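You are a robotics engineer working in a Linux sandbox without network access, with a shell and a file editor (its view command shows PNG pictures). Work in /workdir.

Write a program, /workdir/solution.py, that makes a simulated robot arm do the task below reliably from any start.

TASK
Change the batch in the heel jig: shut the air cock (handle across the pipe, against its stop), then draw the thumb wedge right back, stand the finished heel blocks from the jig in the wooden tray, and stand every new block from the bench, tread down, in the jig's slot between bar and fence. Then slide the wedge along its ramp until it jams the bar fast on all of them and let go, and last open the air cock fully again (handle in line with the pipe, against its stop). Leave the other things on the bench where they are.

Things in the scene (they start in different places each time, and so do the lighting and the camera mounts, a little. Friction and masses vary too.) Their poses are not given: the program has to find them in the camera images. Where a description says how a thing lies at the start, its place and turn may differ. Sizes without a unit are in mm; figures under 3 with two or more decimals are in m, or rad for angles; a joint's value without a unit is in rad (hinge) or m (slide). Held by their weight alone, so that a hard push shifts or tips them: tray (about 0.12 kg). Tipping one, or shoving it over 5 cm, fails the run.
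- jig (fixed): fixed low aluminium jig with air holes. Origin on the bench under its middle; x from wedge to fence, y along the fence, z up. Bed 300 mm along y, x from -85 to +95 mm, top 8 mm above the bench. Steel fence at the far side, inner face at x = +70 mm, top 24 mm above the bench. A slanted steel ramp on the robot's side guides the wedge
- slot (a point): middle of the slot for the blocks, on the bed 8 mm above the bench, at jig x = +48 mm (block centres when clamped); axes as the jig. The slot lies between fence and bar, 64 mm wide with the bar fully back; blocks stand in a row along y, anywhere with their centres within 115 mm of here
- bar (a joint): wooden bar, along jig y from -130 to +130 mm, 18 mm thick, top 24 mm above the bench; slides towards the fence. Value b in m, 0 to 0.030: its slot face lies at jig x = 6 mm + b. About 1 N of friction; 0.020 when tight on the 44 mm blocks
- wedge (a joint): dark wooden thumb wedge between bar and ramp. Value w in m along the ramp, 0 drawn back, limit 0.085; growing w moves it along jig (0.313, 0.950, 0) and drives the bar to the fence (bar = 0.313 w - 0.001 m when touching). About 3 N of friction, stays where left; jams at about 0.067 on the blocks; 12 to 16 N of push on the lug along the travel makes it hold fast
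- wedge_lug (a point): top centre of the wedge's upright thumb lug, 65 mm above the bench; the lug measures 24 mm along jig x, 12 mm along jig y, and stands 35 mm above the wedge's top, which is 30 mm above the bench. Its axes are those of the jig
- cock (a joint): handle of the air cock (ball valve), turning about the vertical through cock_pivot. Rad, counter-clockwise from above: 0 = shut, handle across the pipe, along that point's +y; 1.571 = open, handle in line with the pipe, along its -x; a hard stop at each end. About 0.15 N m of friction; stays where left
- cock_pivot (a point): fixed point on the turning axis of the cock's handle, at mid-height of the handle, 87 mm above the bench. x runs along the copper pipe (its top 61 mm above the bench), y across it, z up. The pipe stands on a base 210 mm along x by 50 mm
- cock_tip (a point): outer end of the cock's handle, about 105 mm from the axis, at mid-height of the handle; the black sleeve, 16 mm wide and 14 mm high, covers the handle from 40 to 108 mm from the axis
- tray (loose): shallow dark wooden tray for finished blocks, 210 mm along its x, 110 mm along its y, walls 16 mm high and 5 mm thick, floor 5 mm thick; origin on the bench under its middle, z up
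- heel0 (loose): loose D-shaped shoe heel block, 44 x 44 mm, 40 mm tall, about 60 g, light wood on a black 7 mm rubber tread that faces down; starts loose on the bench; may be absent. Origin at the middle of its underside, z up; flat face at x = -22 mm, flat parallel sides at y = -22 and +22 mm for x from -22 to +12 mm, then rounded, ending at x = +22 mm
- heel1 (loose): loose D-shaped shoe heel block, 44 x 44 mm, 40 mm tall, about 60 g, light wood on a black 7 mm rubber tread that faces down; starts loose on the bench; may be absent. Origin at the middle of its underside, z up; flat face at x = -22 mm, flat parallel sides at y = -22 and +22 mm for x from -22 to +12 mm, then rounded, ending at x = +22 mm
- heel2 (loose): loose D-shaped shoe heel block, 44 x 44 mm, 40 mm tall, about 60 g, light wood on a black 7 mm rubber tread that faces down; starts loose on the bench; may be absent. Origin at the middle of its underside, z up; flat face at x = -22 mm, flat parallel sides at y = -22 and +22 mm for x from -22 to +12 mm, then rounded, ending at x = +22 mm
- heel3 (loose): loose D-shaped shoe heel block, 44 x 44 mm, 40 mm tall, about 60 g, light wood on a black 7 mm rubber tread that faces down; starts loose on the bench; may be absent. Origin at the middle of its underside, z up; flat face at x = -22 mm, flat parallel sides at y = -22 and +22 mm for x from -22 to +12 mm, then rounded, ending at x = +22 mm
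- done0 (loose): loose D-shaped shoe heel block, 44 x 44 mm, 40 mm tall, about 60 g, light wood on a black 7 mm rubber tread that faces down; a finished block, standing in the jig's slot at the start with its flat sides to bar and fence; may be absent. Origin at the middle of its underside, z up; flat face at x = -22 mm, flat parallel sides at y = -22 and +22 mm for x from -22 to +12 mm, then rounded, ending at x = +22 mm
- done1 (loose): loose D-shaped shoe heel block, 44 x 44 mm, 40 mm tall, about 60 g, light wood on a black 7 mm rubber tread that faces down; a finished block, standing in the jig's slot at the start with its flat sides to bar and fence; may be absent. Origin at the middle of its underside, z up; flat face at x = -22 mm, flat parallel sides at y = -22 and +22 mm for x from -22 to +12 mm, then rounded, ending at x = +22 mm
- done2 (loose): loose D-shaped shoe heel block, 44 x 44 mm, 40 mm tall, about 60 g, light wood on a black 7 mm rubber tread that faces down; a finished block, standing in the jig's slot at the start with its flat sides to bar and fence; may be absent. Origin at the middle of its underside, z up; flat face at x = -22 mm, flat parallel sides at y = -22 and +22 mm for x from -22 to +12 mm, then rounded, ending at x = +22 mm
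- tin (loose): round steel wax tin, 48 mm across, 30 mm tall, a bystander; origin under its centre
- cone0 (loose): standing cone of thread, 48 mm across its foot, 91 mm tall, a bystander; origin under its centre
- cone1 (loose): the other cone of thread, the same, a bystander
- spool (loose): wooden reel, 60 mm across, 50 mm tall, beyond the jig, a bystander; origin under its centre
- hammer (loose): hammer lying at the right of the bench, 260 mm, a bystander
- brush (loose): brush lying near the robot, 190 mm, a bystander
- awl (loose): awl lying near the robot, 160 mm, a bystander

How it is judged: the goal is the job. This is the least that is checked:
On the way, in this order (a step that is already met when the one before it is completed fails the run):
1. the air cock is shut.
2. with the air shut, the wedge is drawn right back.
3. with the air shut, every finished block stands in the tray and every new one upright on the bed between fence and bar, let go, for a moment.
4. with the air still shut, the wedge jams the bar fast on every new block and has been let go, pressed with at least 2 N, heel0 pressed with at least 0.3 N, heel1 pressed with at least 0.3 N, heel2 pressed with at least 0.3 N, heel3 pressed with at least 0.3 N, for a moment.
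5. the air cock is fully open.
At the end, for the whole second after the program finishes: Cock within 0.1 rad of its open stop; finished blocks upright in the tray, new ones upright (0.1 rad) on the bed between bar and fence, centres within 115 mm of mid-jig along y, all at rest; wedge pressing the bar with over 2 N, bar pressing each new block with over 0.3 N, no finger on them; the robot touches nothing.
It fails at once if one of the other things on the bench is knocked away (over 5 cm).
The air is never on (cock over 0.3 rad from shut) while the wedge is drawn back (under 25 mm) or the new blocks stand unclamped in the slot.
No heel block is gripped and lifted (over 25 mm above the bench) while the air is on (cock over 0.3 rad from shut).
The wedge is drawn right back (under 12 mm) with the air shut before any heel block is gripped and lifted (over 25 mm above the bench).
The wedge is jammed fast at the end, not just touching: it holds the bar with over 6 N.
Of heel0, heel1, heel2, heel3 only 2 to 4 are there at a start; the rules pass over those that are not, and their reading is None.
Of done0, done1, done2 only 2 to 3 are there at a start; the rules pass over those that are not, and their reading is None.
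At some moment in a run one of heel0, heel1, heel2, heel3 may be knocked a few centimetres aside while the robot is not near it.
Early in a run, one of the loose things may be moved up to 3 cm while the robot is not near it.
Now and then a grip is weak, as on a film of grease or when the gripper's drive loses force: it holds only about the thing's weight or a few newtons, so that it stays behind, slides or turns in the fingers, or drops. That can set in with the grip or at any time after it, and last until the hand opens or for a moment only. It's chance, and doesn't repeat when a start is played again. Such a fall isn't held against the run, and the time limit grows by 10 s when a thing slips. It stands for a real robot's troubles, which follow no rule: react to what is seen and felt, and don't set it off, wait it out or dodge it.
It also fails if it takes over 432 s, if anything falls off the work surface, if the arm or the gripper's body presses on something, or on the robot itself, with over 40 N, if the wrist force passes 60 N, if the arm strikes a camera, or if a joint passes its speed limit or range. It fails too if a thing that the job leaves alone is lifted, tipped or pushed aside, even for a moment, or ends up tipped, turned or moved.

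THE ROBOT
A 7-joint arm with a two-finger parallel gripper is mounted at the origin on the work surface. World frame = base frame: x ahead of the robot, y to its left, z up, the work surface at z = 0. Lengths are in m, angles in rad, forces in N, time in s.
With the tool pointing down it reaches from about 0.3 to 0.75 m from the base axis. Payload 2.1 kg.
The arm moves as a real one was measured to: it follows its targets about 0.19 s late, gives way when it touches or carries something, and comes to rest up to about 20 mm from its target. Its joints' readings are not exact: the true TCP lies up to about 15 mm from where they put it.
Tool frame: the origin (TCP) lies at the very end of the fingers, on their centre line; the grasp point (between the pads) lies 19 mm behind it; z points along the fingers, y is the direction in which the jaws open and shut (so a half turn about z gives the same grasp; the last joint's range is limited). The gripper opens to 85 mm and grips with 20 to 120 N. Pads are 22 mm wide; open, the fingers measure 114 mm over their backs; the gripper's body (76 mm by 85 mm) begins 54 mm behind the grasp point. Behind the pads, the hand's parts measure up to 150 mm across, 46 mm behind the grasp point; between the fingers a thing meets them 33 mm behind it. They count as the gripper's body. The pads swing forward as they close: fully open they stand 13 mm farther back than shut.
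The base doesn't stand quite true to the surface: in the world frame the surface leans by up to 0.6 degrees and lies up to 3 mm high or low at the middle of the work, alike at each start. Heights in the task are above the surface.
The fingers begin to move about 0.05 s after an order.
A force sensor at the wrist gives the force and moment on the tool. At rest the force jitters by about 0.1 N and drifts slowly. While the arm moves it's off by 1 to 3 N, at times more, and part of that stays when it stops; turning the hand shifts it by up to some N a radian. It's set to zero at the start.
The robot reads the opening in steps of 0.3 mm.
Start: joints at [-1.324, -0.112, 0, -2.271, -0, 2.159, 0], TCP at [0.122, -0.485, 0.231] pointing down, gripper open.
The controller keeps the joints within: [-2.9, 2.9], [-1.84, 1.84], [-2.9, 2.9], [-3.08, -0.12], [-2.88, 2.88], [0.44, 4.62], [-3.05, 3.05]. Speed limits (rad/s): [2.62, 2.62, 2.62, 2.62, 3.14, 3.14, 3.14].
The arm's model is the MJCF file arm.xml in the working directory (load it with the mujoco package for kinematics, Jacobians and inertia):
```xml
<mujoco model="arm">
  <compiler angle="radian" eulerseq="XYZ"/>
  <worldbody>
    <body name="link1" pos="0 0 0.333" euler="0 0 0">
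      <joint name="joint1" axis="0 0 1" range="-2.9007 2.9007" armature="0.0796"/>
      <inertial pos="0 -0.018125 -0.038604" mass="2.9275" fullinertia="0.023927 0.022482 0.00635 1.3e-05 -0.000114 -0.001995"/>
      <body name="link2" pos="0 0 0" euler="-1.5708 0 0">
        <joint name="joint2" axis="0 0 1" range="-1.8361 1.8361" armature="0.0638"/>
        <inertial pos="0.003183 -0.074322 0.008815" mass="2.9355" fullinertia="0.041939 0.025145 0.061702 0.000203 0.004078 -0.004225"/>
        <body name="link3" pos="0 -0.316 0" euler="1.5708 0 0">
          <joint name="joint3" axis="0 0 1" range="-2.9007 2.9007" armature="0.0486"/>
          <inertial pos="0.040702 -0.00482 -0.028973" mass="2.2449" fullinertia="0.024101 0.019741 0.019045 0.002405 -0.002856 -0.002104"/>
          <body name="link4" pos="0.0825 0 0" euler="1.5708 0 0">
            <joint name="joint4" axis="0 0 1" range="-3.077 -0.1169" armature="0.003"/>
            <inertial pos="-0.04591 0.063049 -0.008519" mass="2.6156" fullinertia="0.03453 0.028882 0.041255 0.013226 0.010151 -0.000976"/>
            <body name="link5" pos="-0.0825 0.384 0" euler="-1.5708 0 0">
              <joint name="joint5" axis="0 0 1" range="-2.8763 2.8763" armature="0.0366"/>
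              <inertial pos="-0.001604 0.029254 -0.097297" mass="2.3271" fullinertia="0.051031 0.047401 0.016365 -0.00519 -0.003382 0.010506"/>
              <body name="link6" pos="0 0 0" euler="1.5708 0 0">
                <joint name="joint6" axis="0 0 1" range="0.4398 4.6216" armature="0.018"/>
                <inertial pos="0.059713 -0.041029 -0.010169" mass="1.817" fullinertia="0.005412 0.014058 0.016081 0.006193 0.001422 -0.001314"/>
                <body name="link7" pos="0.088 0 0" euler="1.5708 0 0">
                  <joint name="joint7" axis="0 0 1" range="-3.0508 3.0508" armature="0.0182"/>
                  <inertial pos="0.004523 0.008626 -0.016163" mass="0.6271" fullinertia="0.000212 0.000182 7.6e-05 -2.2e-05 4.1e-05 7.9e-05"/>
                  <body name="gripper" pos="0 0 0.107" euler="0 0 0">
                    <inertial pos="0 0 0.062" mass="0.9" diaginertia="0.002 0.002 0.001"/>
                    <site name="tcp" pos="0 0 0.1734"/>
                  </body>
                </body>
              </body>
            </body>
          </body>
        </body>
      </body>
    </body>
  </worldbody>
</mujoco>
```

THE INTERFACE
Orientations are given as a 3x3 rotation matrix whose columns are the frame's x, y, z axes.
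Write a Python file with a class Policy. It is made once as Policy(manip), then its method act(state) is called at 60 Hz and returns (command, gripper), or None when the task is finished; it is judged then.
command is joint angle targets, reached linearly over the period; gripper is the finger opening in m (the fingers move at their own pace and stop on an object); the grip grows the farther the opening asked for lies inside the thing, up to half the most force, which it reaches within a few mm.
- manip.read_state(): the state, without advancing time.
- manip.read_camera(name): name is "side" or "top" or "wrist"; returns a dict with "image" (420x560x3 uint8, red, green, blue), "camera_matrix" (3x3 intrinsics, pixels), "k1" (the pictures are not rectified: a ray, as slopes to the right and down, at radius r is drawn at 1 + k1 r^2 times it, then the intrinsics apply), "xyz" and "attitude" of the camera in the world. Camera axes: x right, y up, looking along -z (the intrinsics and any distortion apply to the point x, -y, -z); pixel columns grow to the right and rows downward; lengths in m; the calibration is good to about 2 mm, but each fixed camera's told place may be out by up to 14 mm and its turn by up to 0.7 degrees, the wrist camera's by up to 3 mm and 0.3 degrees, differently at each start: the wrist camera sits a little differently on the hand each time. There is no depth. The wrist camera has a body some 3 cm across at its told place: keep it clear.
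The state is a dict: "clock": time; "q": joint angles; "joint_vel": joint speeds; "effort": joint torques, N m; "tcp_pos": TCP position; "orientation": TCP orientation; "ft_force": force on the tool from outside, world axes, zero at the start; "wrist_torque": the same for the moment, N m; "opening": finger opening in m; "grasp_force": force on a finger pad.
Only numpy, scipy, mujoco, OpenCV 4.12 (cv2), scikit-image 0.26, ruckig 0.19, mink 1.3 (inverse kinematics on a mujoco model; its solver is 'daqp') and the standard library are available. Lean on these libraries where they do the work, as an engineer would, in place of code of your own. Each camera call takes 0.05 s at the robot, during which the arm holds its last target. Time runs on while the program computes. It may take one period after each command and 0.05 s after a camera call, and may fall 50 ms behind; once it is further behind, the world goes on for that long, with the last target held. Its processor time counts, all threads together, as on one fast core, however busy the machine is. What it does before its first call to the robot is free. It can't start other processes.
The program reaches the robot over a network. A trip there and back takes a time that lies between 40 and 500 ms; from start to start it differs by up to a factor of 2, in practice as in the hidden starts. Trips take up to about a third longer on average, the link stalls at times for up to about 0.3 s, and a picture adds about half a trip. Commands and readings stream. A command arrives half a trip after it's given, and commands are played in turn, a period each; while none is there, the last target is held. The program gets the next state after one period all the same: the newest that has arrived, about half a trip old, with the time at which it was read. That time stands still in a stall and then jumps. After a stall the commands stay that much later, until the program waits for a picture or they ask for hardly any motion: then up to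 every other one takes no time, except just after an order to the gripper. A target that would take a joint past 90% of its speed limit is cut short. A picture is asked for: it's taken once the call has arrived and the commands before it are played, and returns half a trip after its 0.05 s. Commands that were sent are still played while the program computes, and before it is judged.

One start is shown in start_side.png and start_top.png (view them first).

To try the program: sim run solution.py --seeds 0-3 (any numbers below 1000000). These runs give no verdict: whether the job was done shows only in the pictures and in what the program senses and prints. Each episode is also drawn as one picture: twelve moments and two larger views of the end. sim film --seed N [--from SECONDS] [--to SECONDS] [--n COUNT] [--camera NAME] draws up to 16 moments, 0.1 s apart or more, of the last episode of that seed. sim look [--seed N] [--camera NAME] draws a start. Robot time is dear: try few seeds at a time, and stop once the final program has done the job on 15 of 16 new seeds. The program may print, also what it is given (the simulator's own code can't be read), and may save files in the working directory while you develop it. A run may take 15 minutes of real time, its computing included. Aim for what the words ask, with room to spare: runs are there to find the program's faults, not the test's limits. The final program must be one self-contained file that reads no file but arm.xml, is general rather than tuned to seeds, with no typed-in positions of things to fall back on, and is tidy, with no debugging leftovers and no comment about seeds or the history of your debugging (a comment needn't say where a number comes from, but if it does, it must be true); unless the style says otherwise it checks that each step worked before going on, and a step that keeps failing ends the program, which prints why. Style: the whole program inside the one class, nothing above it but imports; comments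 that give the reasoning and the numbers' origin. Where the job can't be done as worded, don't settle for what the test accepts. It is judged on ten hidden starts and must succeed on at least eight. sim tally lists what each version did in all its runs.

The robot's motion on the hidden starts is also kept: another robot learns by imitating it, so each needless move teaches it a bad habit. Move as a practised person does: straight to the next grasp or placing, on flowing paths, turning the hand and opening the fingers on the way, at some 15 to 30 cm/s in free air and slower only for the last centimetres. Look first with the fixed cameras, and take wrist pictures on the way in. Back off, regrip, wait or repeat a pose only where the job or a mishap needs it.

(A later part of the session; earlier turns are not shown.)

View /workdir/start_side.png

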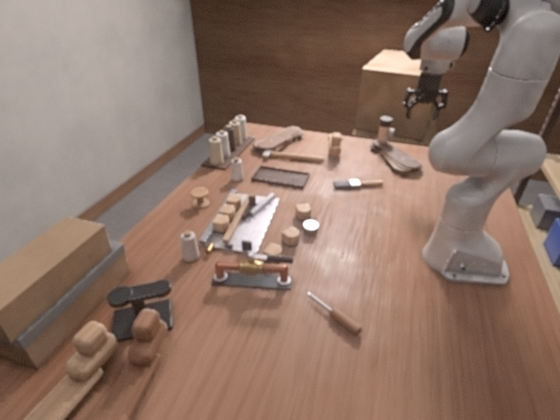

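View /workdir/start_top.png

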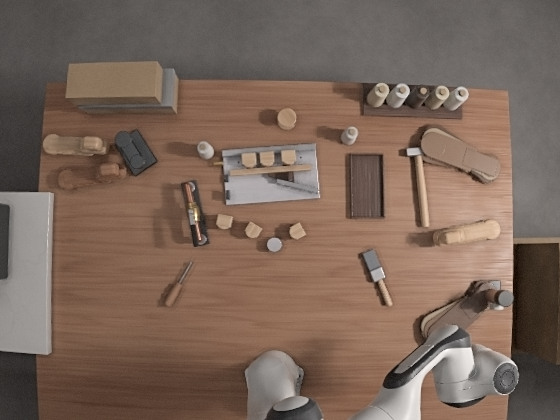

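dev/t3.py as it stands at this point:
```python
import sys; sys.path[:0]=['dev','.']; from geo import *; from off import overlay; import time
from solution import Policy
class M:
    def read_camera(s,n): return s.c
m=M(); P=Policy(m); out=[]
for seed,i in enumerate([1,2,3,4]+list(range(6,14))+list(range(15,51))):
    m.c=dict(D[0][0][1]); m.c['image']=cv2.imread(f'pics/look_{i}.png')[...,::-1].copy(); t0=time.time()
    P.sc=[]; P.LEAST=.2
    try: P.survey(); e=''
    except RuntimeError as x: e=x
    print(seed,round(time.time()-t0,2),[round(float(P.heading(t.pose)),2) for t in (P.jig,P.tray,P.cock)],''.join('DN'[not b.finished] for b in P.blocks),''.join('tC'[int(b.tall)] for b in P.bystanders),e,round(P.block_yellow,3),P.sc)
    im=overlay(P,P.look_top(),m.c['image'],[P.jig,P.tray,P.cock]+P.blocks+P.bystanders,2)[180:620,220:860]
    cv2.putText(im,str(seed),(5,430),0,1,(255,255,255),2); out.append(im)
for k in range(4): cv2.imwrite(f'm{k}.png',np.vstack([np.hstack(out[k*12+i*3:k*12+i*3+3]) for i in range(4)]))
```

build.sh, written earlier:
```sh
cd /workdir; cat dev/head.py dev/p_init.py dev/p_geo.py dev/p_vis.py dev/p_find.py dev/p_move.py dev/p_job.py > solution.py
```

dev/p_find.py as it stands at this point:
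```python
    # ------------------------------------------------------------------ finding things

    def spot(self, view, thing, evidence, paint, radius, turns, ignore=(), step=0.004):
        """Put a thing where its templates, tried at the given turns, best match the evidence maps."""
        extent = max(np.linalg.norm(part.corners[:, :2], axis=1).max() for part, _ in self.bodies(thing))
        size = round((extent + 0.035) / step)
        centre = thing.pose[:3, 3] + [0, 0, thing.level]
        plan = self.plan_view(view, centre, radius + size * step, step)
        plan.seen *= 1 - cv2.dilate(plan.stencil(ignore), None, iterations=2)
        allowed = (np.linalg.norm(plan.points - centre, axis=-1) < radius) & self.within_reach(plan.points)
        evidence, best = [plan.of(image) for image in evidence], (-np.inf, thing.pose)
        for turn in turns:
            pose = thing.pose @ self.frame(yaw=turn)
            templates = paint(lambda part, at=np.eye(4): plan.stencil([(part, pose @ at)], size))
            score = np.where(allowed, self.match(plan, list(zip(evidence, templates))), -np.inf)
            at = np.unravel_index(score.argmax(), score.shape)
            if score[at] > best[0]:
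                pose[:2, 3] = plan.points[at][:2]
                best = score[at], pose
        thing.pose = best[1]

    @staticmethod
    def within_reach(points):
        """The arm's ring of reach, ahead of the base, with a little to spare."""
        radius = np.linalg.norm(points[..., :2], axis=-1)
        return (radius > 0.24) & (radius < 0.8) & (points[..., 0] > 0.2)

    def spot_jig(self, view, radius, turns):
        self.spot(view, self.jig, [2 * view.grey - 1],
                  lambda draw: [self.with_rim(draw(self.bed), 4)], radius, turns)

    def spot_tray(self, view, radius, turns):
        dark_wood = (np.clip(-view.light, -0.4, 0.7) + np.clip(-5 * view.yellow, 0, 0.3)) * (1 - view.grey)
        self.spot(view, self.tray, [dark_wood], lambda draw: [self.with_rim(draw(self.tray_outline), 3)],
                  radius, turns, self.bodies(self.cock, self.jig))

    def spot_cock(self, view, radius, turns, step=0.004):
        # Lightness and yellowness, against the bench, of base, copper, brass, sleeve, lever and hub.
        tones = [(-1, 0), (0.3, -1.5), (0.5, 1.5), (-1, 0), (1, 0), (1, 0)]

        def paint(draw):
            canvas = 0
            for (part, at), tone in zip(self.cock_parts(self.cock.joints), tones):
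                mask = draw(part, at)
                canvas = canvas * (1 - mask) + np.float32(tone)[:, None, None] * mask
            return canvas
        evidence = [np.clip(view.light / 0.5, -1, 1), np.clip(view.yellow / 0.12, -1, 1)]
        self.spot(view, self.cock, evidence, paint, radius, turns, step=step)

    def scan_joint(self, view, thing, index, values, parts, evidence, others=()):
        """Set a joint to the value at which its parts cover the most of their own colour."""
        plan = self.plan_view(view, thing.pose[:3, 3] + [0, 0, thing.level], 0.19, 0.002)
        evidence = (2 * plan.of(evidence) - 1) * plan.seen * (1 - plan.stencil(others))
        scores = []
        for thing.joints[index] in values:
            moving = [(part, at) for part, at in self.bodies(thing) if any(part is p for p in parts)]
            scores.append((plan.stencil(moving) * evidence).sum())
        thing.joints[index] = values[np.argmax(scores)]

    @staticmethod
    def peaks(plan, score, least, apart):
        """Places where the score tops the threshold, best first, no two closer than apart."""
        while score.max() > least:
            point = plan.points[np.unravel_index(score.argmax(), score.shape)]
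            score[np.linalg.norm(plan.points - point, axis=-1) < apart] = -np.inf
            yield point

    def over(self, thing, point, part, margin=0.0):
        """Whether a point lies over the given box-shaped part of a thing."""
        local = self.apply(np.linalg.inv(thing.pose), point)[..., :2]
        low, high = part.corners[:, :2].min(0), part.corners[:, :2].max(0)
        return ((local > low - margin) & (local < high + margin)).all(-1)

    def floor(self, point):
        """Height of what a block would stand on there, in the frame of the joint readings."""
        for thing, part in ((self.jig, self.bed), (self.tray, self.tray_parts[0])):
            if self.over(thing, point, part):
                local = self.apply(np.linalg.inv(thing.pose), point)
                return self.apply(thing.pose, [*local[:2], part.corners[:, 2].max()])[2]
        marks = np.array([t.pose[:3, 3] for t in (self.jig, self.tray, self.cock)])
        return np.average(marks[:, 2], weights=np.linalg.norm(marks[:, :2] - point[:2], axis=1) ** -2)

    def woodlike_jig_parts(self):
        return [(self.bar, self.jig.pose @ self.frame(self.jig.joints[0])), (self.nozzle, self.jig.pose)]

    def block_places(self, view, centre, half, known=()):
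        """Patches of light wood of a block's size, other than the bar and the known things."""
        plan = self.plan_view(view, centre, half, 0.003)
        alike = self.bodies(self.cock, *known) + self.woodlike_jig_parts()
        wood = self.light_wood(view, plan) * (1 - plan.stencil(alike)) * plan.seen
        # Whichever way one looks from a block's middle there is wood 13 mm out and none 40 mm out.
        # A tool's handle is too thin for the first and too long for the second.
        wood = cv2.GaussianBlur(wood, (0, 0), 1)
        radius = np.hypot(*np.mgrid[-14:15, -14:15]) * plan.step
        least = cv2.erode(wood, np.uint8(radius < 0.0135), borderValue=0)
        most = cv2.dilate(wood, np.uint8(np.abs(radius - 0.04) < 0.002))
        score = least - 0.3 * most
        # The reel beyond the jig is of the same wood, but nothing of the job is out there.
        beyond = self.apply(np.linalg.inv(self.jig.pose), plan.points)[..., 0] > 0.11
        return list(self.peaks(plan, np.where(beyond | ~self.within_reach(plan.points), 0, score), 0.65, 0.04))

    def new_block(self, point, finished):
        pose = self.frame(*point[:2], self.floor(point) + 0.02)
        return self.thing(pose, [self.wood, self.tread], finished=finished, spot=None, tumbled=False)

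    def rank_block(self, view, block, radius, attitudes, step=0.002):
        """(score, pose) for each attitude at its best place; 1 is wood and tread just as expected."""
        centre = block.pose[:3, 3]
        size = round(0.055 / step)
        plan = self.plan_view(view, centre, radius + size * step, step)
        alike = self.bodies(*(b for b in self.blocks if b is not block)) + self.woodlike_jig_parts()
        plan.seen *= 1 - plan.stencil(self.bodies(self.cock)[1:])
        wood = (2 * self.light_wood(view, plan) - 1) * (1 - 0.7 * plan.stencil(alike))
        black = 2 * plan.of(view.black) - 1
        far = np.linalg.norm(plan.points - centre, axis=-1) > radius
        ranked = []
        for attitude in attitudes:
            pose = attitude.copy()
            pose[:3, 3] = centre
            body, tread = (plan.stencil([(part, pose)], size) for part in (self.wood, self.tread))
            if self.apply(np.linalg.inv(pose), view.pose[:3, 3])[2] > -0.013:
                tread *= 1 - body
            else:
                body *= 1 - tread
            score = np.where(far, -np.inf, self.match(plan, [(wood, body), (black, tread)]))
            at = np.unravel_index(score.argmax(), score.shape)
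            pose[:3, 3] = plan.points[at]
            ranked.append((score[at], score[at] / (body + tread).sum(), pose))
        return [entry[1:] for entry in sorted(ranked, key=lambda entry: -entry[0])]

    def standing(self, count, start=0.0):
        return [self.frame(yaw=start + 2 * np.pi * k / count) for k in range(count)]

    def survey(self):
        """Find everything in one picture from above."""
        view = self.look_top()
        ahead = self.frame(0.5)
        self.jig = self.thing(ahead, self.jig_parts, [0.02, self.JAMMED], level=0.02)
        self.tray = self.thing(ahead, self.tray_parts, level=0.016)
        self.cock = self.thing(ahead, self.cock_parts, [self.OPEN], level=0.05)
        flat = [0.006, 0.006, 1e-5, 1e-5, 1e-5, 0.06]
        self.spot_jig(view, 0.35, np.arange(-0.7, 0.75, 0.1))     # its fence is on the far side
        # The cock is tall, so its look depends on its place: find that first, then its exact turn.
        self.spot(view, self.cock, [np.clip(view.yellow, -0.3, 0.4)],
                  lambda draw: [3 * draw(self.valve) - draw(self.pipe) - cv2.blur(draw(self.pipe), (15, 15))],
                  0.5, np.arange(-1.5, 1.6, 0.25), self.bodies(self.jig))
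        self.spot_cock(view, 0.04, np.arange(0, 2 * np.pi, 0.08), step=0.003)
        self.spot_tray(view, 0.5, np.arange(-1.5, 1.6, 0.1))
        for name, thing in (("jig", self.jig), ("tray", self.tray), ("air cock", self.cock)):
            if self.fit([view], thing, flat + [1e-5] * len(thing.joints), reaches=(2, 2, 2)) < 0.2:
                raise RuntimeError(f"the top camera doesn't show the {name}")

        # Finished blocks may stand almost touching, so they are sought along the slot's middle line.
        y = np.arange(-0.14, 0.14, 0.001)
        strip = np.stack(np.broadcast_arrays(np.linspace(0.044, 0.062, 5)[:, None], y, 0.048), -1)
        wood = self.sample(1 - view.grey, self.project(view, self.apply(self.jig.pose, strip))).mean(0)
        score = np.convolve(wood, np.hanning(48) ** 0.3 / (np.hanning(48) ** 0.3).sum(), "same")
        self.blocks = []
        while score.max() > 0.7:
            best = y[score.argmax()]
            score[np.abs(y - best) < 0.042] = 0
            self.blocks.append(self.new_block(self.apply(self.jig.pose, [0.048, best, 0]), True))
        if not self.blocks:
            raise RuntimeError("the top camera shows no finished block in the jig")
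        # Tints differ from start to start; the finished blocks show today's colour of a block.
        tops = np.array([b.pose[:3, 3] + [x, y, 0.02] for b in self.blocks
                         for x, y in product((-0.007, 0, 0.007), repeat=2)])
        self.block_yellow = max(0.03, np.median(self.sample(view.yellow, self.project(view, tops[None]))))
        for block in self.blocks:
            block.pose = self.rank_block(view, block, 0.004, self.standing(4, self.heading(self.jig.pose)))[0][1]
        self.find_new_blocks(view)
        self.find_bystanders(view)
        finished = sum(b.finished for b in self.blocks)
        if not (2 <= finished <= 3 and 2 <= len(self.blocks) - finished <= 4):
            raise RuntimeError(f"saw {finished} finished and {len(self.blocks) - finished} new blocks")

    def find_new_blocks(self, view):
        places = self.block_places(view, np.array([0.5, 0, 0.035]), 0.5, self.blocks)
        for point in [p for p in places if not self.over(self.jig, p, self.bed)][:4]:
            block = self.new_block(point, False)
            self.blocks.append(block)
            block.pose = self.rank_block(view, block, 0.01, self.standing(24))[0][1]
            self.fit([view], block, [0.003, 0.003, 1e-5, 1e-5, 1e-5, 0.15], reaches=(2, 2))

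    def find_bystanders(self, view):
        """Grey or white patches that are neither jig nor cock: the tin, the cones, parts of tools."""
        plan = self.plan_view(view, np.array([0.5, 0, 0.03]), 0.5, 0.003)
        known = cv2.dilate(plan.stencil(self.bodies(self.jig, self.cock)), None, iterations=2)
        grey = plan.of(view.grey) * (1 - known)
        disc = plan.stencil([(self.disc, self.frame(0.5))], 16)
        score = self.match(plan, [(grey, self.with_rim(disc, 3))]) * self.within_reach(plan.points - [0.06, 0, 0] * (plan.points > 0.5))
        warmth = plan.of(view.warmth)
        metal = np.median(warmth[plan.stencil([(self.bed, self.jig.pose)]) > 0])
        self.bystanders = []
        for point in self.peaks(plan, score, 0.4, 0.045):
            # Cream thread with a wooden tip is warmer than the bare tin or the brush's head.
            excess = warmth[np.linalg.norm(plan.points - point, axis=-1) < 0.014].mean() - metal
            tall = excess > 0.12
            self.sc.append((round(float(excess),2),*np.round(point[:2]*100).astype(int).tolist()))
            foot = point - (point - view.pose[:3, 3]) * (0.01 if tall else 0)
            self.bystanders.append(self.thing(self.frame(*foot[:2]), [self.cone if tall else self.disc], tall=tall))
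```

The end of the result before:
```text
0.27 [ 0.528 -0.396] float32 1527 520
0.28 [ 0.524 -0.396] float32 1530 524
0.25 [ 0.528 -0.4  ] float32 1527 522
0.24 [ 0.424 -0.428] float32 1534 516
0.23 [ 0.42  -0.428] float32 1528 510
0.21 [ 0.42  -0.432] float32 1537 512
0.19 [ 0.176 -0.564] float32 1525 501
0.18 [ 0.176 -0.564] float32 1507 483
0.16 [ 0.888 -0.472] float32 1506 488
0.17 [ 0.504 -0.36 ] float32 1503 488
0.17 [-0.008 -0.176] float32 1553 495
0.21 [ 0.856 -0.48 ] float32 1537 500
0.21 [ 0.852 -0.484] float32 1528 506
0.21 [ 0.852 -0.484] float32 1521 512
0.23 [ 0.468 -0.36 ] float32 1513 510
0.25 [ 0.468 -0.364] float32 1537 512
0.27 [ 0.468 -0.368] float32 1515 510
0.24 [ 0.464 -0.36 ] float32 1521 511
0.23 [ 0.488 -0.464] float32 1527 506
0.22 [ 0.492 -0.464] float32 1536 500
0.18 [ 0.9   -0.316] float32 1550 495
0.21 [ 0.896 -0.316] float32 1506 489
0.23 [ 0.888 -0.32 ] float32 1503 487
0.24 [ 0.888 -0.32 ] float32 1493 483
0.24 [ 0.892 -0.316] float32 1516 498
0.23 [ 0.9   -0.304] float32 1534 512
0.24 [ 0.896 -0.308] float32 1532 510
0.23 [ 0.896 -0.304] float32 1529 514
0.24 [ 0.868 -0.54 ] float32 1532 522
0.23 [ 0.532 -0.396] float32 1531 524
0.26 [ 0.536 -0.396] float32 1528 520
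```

```bash
cd /workdir; python - <<'EOF'
s=open('dev/p_find.py').read()
s=s.replace("evidence, best = [plan.of(image) for image in evidence], (-np.inf, thing.pose)","evidence, best = evidence(plan), (-np.inf, thing.pose)")
a=s.index("    def spot_jig"); b=s.index("    def spot_cock")
s=s[:a]+'''    @staticmethod
    def slopes(image, full):
        """The two components of the gradient, levelled off at a step of the given size."""
        dx, dy = (cv2.Sobel(cv2.GaussianBlur(image, (0, 0), 0.8), -1, *d, scale=0.4) for d in ((1, 0), (0, 1)))
        size = np.maximum(np.hypot(dx, dy), full)
        return [dx / size, dy / size]

    def spot_jig(self, view, radius, turns):
        self.spot(view, self.jig, lambda plan: [2 * plan.of(view.grey) - 1],
                  lambda draw: [self.with_rim(draw(self.bed), 4)], radius, turns)

    def spot_tray(self, view, radius, turns):
        # Glare can make its floor as light as the bench, but it is darker all round its rim.
        self.spot(view, self.tray, lambda plan: self.slopes(-plan.of(view.light + 2 * view.yellow), 0.25),
                  lambda draw: self.slopes(draw(self.tray_outline), 1), radius, turns,
                  self.bodies(self.cock))

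'''+s[b:]
s=s.replace('''        evidence = [np.clip(view.light / 0.5, -1, 1), np.clip(view.yellow / 0.12, -1, 1)]
        self.spot(view, self.cock, evidence, paint, radius, turns, step=step)''','''        self.spot(view, self.cock, lambda plan: np.clip([plan.of(view.light) / 0.5, plan.of(view.yellow) / 0.12], -1, 1),
                  paint, radius, turns, step=step)''')
s=s.replace("self.spot(view, self.cock, [np.clip(view.yellow, -0.3, 0.4)],","self.spot(view, self.cock, lambda plan: [np.clip(plan.of(view.yellow), -0.3, 0.4)],")
s=s.replace('''            excess = warmth[np.linalg.norm(plan.points - point, axis=-1) < 0.014].mean() - metal
            tall = excess > 0.12''','''            patch = warmth[np.linalg.norm(plan.points - point, axis=-1) < 0.014]
            excess = patch.mean() - metal
            tall = excess > -0.01''').replace("metal = np.median(warmth[plan.stencil([(self.bed, self.jig.pose)]) > 0])","metal = np.quantile(warmth[plan.stencil([(self.bed, self.jig.pose)]) > 0], 0.25)")
open('dev/p_find.py','w').write(s)
EOF
sh dev/build.sh; python dev/t3.py | cut -c1-170
```

View /workdir/m3.png

```text
0 0.31 [-0.19, -0.34, 0.16] DDNNN CCCttCt  0.057 [(0.02, 40, 3), (0.29, 61, -15), (0.15, 65, 29), (-0.03, 30, -33), (-0.06, 35, -31), (0.04, 72, -44), (-0.08, 69, 42)]
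1 0.28 [0.17, 0.02, -0.06] DDDNN CCCttCt  0.125 [(0.02, 38, -1), (0.23, 73, -28), (0.26, 68, 26), (-0.02, 31, -32), (-0.01, 26, -33), (0.11, 72, -44), (-0.11, 67, 40)]
2 0.3 [-0.19, -0.2, -0.34] DDNNN CCCtCCt  0.063 [(0.02, 40, 2), (0.25, 76, 22), (0.3, 82, -20), (-0.02, 32, -32), (0.03, 27, -32), (0.13, 70, -44), (-0.08, 67, 44)]
3 0.29 [0.01, 0.03, -0.07] DDDNNN CCCtCt  0.08 [(0.01, 42, -6), (0.24, 69, 22), (0.03, 32, -34), (-0.04, 37, -33), (0.31, 71, -33), (-0.07, 71, 38)]
4 0.3 [-0.18, 0.05, -0.22] DDNNNN CCttCCt  0.075 [(0.02, 40, 3), (0.15, 73, 22), (-0.05, 28, -33), (-0.07, 33, -31), (0.07, 69, -46), (0.28, 66, -26), (-0.07, 68, 38)]
5 0.27 [-0.09, -0.12, -0.4] DDDNN CCCCCCt  0.084 [(0.02, 40, 2), (0.31, 71, 25), (-0.0, 26, -30), (0.02, 21, -30), (0.15, 72, -44), (0.39, 69, -31), (-0.01, 69, 41)]
6 0.28 [-0.07, 0.17, -0.23] DDDNNN CCtCCC  0.032 [(0.0, 41, -8), (0.03, 30, -20), (-0.01, 34, -18), (0.09, 70, -44), (0.33, 70, 25), (0.05, 69, 41)]
7 0.3 [-0.13, -0.23, 0.02] DDDNNNN CCCtCCt  0.085 [(0.02, 42, -2), (0.21, 73, 23), (0.33, 70, -27), (-0.06, 33, -34), (0.04, 28, -35), (0.13, 70, -47), (-0.03, 67, 41)]
8 0.28 [0.07, -0.14, 0.14] DDDNN CCttCCt  0.061 [(0.02, 32, 8), (0.29, 78, 26), (-0.03, 28, -30), (-0.06, 33, -29), (0.07, 70, -44), (0.4, 75, -24), (-0.04, 70, 41)]
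9 0.29 [0.1, -0.21, 0.22] DDDNNN CCttCCt  0.04 [(0.02, 39, 1), (0.12, 70, 30), (-0.08, 28, -26), (-0.08, 32, -25), (0.23, 70, -24), (0.04, 72, -44), (-0.13, 67, 41)]
10 0.29 [-0.17, -0.12, 0.27] DDNNNN CCCCCCC  0.076 [(0.04, 41, 6), (0.01, 33, -28), (-0.0, 37, -28), (0.05, 72, -44), (0.35, 67, 35), (0.08, 72, 41), (0.41, 81, -19)]
11 0.28 [-0.18, -0.01, -0.53] DDNN CCttCCt  0.046 [(0.02, 43, -8), (0.25, 69, 20), (-0.01, 21, -32), (-0.06, 27, -31), (0.09, 71, -46), (0.31, 66, -29), (-0.06, 67, 38)]
12 0.28 [-0.14, -0.0, -0.04] DDDNNN CCCtCCt  0.073 [(0.02, 36, -2), (0.17, 75, 31), (0.23, 72, -25), (-0.03, 31, -28), (-0.01, 26, -29), (0.08, 71, -44), (-0.07, 69, 41)]
13 0.28 [-0.08, 0.0, 0.07] DDNNN CCCtCCC  0.088 [(0.03, 39, -2), (0.27, 75, 30), (0.01, 31, -36), (-0.04, 36, -34), (0.13, 72, -45), (0.37, 73, -32), (0.07, 69, 40)]
14 0.29 [0.09, -0.23, -0.03] DDNNNN CCCCCC  0.071 [(0.03, 40, 5), (0.27, 71, -32), (0.22, 66, 34), (0.13, 72, -44), (0.05, 24, -42), (0.04, 72, 41)]
15 0.29 [-0.18, 0.14, 0.04] DDDNNNN CCCCCCC  0.081 [(0.03, 40, -5), (0.12, 72, 28), (0.0, 30, -34), (0.16, 76, -29), (0.07, 35, -34), (0.12, 71, -46), (0.06, 68, 41)]
16 0.29 [-0.03, 0.11, 0.43] DDNNNN CtCCCC  0.097 [(0.03, 34, -4), (-0.04, 24, -40), (0.25, 72, -36), (0.3, 59, 33), (0.08, 71, -46), (0.01, 66, 39)]
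17 0.29 [-0.08, 0.02, -0.09] DDNNNN CCCCCCC  0.068 [(0.03, 41, -4), (0.27, 76, 20), (0.03, 26, -36), (0.09, 22, -35), (0.43, 75, -34), (0.23, 71, -47), (0.06, 70, 38)]
18 0.29 [-0.2, 0.09, -0.16] DDNNNN CCtCCCt  0.091 [(0.03, 40, -4), (0.28, 70, 26), (-0.02, 34, -30), (-0.01, 39, -29), (0.34, 70, -34), (0.3, 71, -46), (-0.03, 71, 38)]
19 0.28 [-0.18, -0.02, -0.14] DDDNN CCCtCCC  0.056 [(0.03, 40, 2), (0.31, 67, 24), (0.04, 30, -29), (-0.03, 35, -28), (0.36, 68, -24), (0.14, 70, -44), (0.16, 68, 42)]
20 0.29 [-0.01, -0.12, 0.2] DDNNN CCCCCCt  0.11 [(0.03, 35, -5), (0.22, 72, 23), (0.0, 34, -26), (0.08, 72, -43), (0.05, 39, -25), (0.21, 83, -21), (-0.07, 70, 42)]
21 0.31 [-0.13, 0.1, -0.21] DDNNNN CttCCCC  0.05 [(0.05, 35, 3), (-0.06, 29, -29), (-0.04, 34, -28), (0.24, 66, 31), (0.02, 71, -43), (0.31, 69, -23), (0.1, 67, 43)]
22 0.28 [0.05, -0.21, -0.03] DDDNNN CCCCCC  0.109 [(0.02, 35, -9), (0.32, 69, 20), (0.05, 24, -43), (0.04, 30, -44), (0.28, 71, -46), (0.02, 66, 43)]
23 0.31 [-0.19, -0.11, -0.03] DDDNNNN CtCCCCt  0.102 [(0.02, 37, 1), (-0.01, 33, -28), (0.03, 37, -28), (0.31, 72, 30), (0.06, 72, -45), (0.41, 76, -19), (-0.06, 69, 43)]
24 0.29 [-0.04, -0.09, -0.31] DDDNN CCtCCt  0.082 [(-0.01, 27, -16), (0.27, 70, 21), (-0.07, 24, -33), (0.1, 70, -47), (0.35, 66, -32), (-0.03, 69, 38)]
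25 0.31 [-0.02, 0.22, 0.44] DDDNNNN CCCCCC  0.042 [(0.03, 38, -1), (0.01, 43, -29), (0.03, 38, -30), (0.3, 64, 32), (0.25, 73, -44), (0.33, 74, -27)]
26 0.29 [0.02, -0.11, -0.22] DDDNNN CCttCCt  0.052 [(0.03, 39, -4), (0.24, 71, 21), (-0.03, 32, -30), (-0.01, 36, -29), (0.31, 69, -25), (0.08, 71, -46), (-0.04, 70, 39)]
27 0.3 [-0.1, -0.2, -0.29] DDDNNN CCttCCt  0.111 [(0.03, 38, -5), (0.28, 74, 21), (-0.01, 29, -35), (-0.06, 34, -34), (0.35, 74, -26), (0.25, 71, -46), (-0.04, 71, 38)]
28 0.28 [0.13, -0.22, 0.11] DDDNNN CCtCCCt  0.086 [(0.01, 41, -1), (0.26, 69, 24), (-0.04, 32, -33), (0.37, 63, -26), (0.02, 27, -33), (0.12, 69, -46), (-0.01, 67, 38)]
29 0.29 [-0.08, -0.03, -0.02] DDDNNNN CtCtCt  0.036 [(0.03, 35, 1), (-0.08, 28, -36), (0.24, 68, 26), (-0.1, 34, -34), (0.38, 67, -29), (-0.02, 65, 42)]
30 0.29 [0.05, 0.09, -0.12] DDNNN CCCtCCC  0.087 [(0.03, 34, -4), (0.21, 69, -27), (0.18, 71, 23), (-0.06, 27, -27), (0.02, 22, -29), (0.12, 71, -44), (0.22, 66, 42)]
31 0.3 [-0.03, 0.21, 0.0] DDNN CCCCtCt  0.124 [(0.01, 38, 3), (0.17, 70, 28), (0.25, 70, -29), (0.04, 28, -27), (-0.02, 34, -26), (0.12, 69, -43), (-0.1, 68, 41)]
32 0.33 [-0.06, 0.04, 0.02] DDDNNNN CCtCCt  0.098 [(0.01, 43, -6), (0.19, 68, 30), (-0.1, 38, -29), (0.01, 33, -30), (0.28, 76, -24), (-0.09, 70, 41)]
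33 0.32 [-0.12, -0.27, 0.16] DDNNNN CCCCt  0.082 [(0.02, 44, 1), (0.24, 72, 26), (0.04, 31, -28), (-0.01, 36, -26), (-0.06, 72, 39)]
34 0.29 [0.02, 0.07, 0.33] DDDNN CCCCCC  0.087 [(-0.0, 37, -4), (0.03, 33, -32), (0.08, 29, -33), (0.09, 70, -45), (0.3, 66, 28), (0.1, 69, 40)]
35 0.3 [0.16, -0.16, 0.2] DDDNN CCCCCC  0.075 [(0.02, 36, 2), (0.06, 29, -32), (0.1, 34, -32), (0.14, 72, -46), (0.39, 72, 22), (0.24, 68, 41)]
36 0.33 [-0.07, -0.1, 0.19] DDNNNN CCCCCCC  0.085 [(0.04, 41, 1), (0.21, 76, 29), (0.23, 82, -20), (0.02, 31, -27), (0.05, 36, -24), (0.13, 71, -43), (0.06, 70, 43)]
37 0.33 [0.08, 0.1, -0.19] DDNNN CCCCCCt  0.063 [(0.02, 39, -2), (0.25, 67, 31), (0.01, 29, -35), (0.02, 24, -36), (0.33, 69, -34), (0.09, 71, -46), (-0.04, 67, 39)]
38 0.34 [0.02, -0.24, -0.15] DDNNNN CCCCCC  0.084 [(0.05, 39, -5), (0.22, 72, 22), (0.03, 30, -29), (0.01, 35, -27), (0.26, 72, -28), (0.08, 71, 39)]
39 0.3 [-0.07, 0.09, -0.36] DDDNN CtCCCCt  0.078 [(0.03, 42, 0), (-0.02, 28, -30), (0.01, 33, -28), (0.31, 70, 30), (0.06, 72, -43), (0.38, 70, -29), (-0.02, 68, 41)]
40 0.33 [-0.17, -0.19, -0.04] DDNNNN CCCCCC  0.114 [(0.02, 35, -4), (-0.0, 34, -43), (0.26, 69, 24), (0.05, 29, -43), (0.1, 70, -46), (-0.0, 67, 39)]
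41 0.3 [0.1, 0.17, 0.0] DDNN tttCCC  0.112 [(-0.01, 39, 13), (-0.02, 33, -31), (-0.04, 38, -29), (0.19, 68, 31), (0.23, 72, -45), (0.01, 70, 41)]
42 0.31 [-0.2, 0.12, -0.1] DDDNN CCCtCCC  0.101 [(0.04, 40, -2), (0.15, 76, 22), (0.21, 75, -26), (-0.03, 46, -24), (0.01, 41, -25), (0.11, 72, -44), (0.11, 72, 42)]
43 0.29 [0.09, 0.19, -0.38] DDNN CCtCCCt  0.082 [(0.01, 37, 2), (0.27, 75, 16), (-0.02, 43, -26), (-0.01, 48, -25), (0.11, 71, -46), (0.32, 80, -27), (-0.08, 70, 41)]
44 0.3 [0.2, -0.02, 0.13] DDDNNN CCCCtCC  0.062 [(0.02, 40, 1), (0.22, 73, 26), (0.02, 30, -35), (0.34, 68, -25), (-0.07, 35, -34), (0.1, 72, -44), (-0.0, 67, 41)]
45 0.29 [0.1, 0.16, 0.16] DDNN CCtCCCt  0.132 [(0.02, 38, -3), (0.3, 68, 18), (-0.06, 33, -37), (-0.0, 28, -36), (0.34, 70, -31), (0.24, 71, -46), (-0.06, 69, 39)]
46 0.3 [0.03, 0.05, 0.03] DDNNNN CCtCCt  0.072 [(0.03, 41, -4), (0.29, 72, 16), (-0.02, 36, -26), (0.05, 31, -29), (0.35, 76, -31), (-0.02, 70, 40)]
47 0.28 [-0.13, 0.18, 0.17] DDDNN CttCt  0.101 [(0.02, 37, -3), (-0.02, 36, -31), (-0.07, 42, -30), (0.18, 76, 29), (-0.1, 69, 40)]
```

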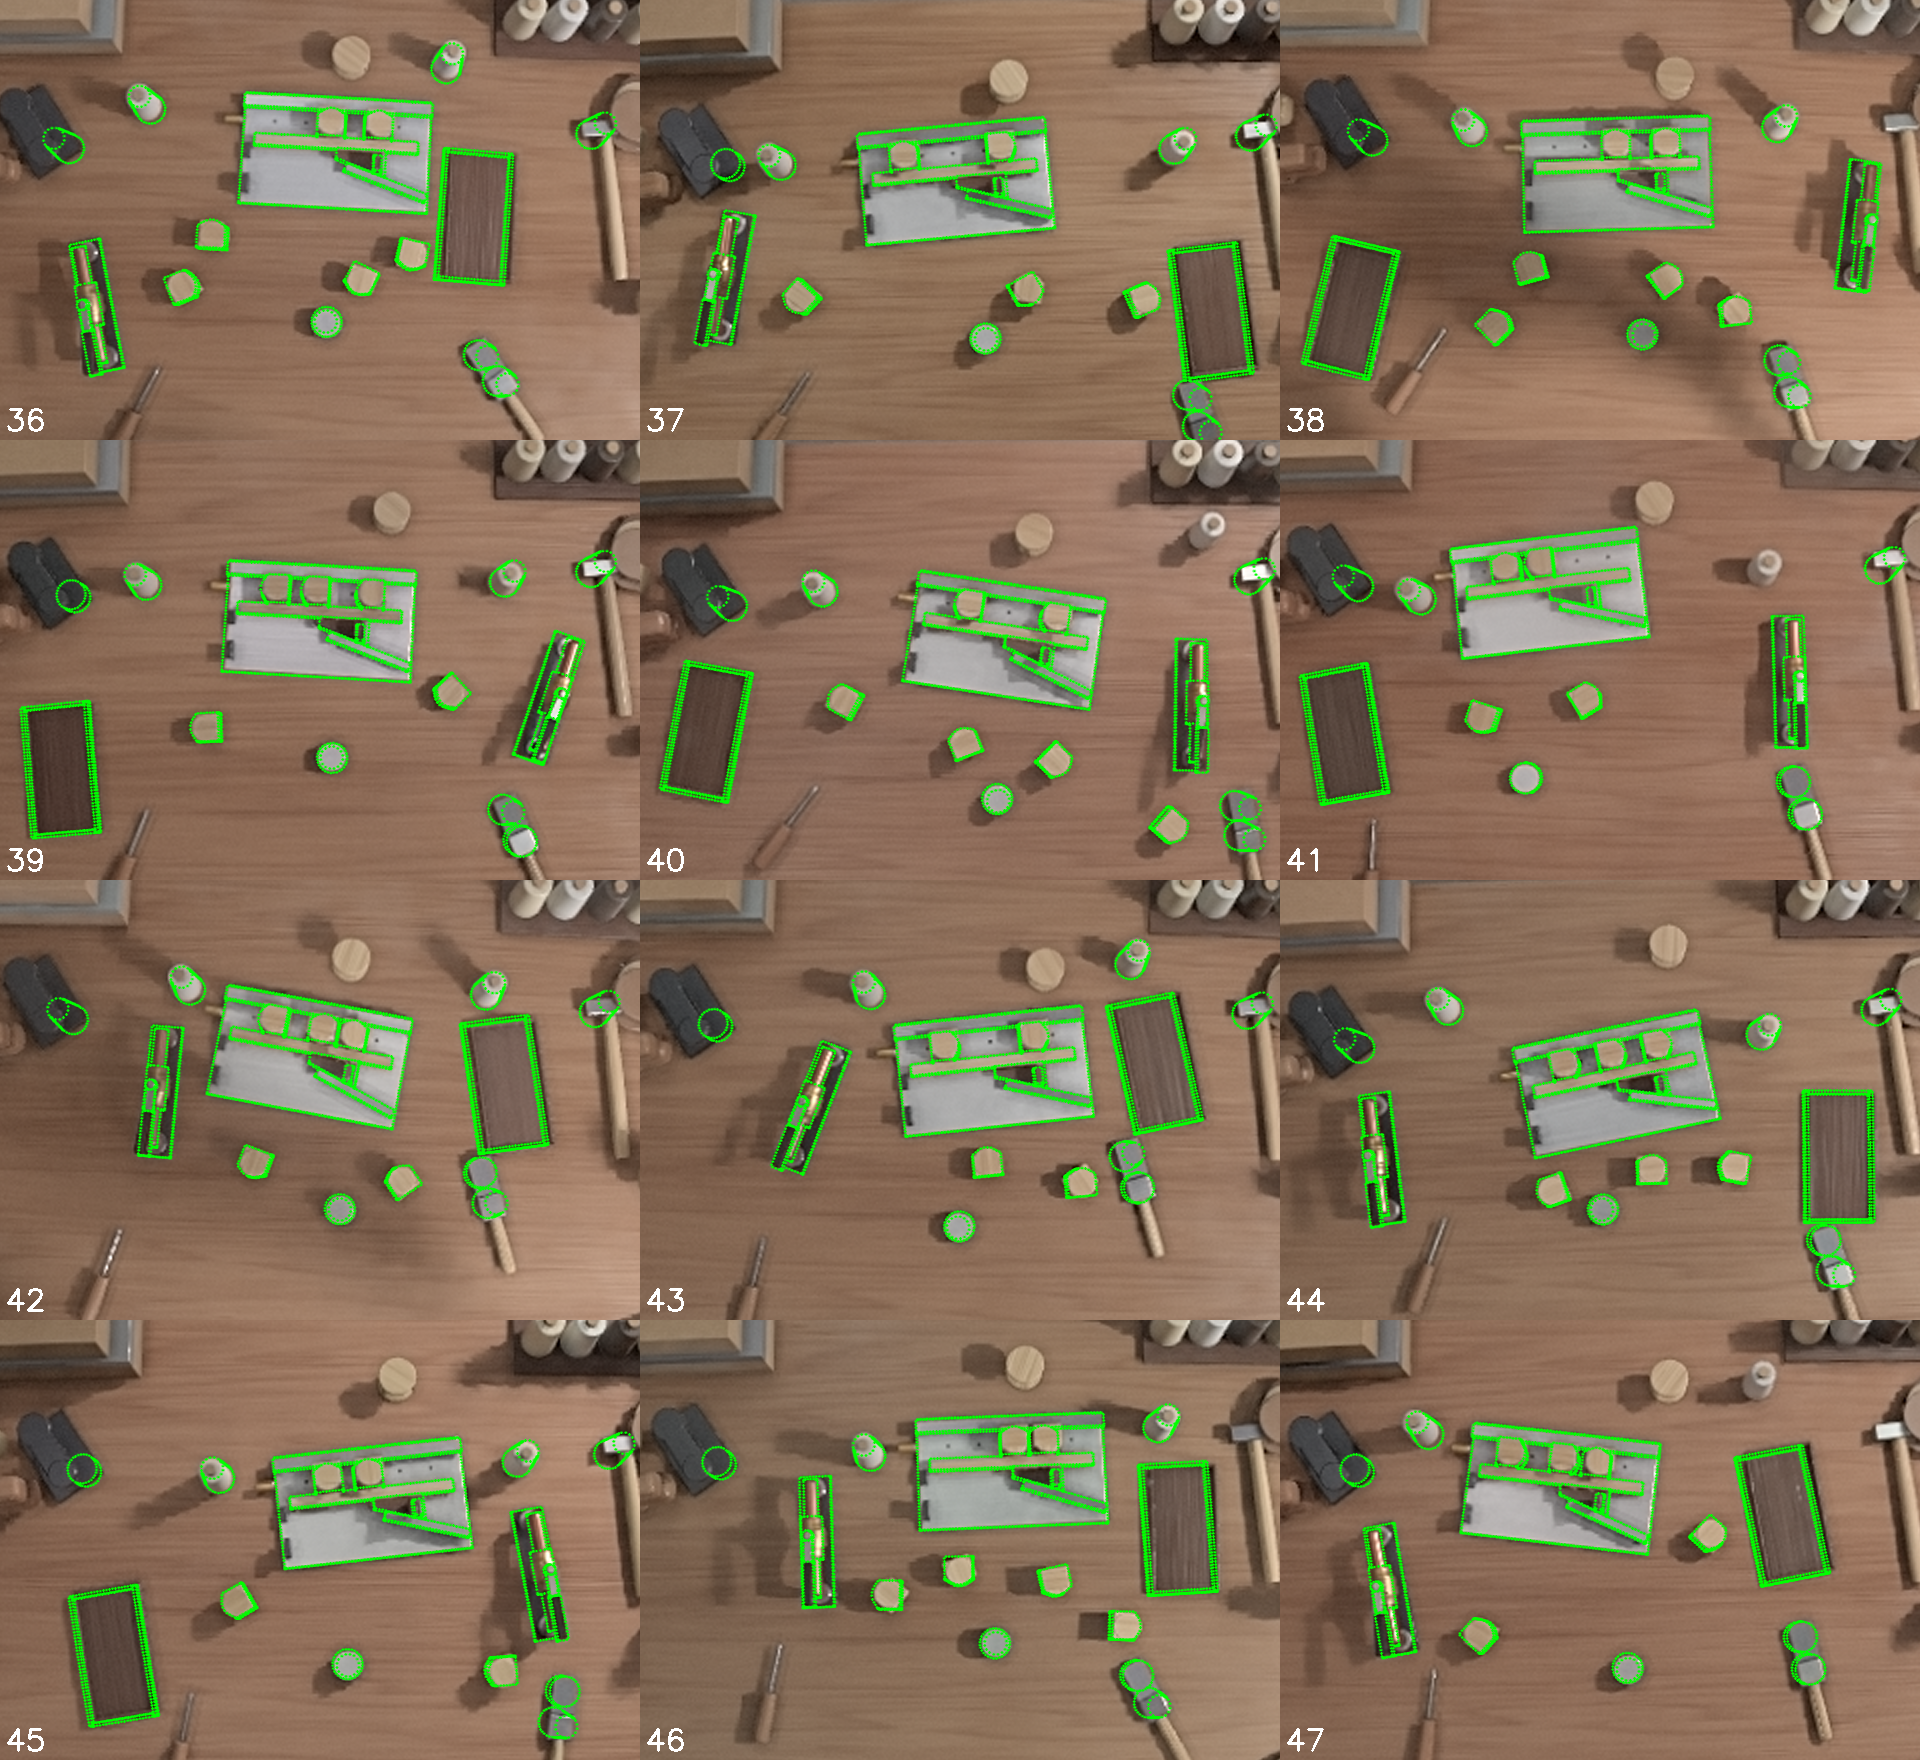

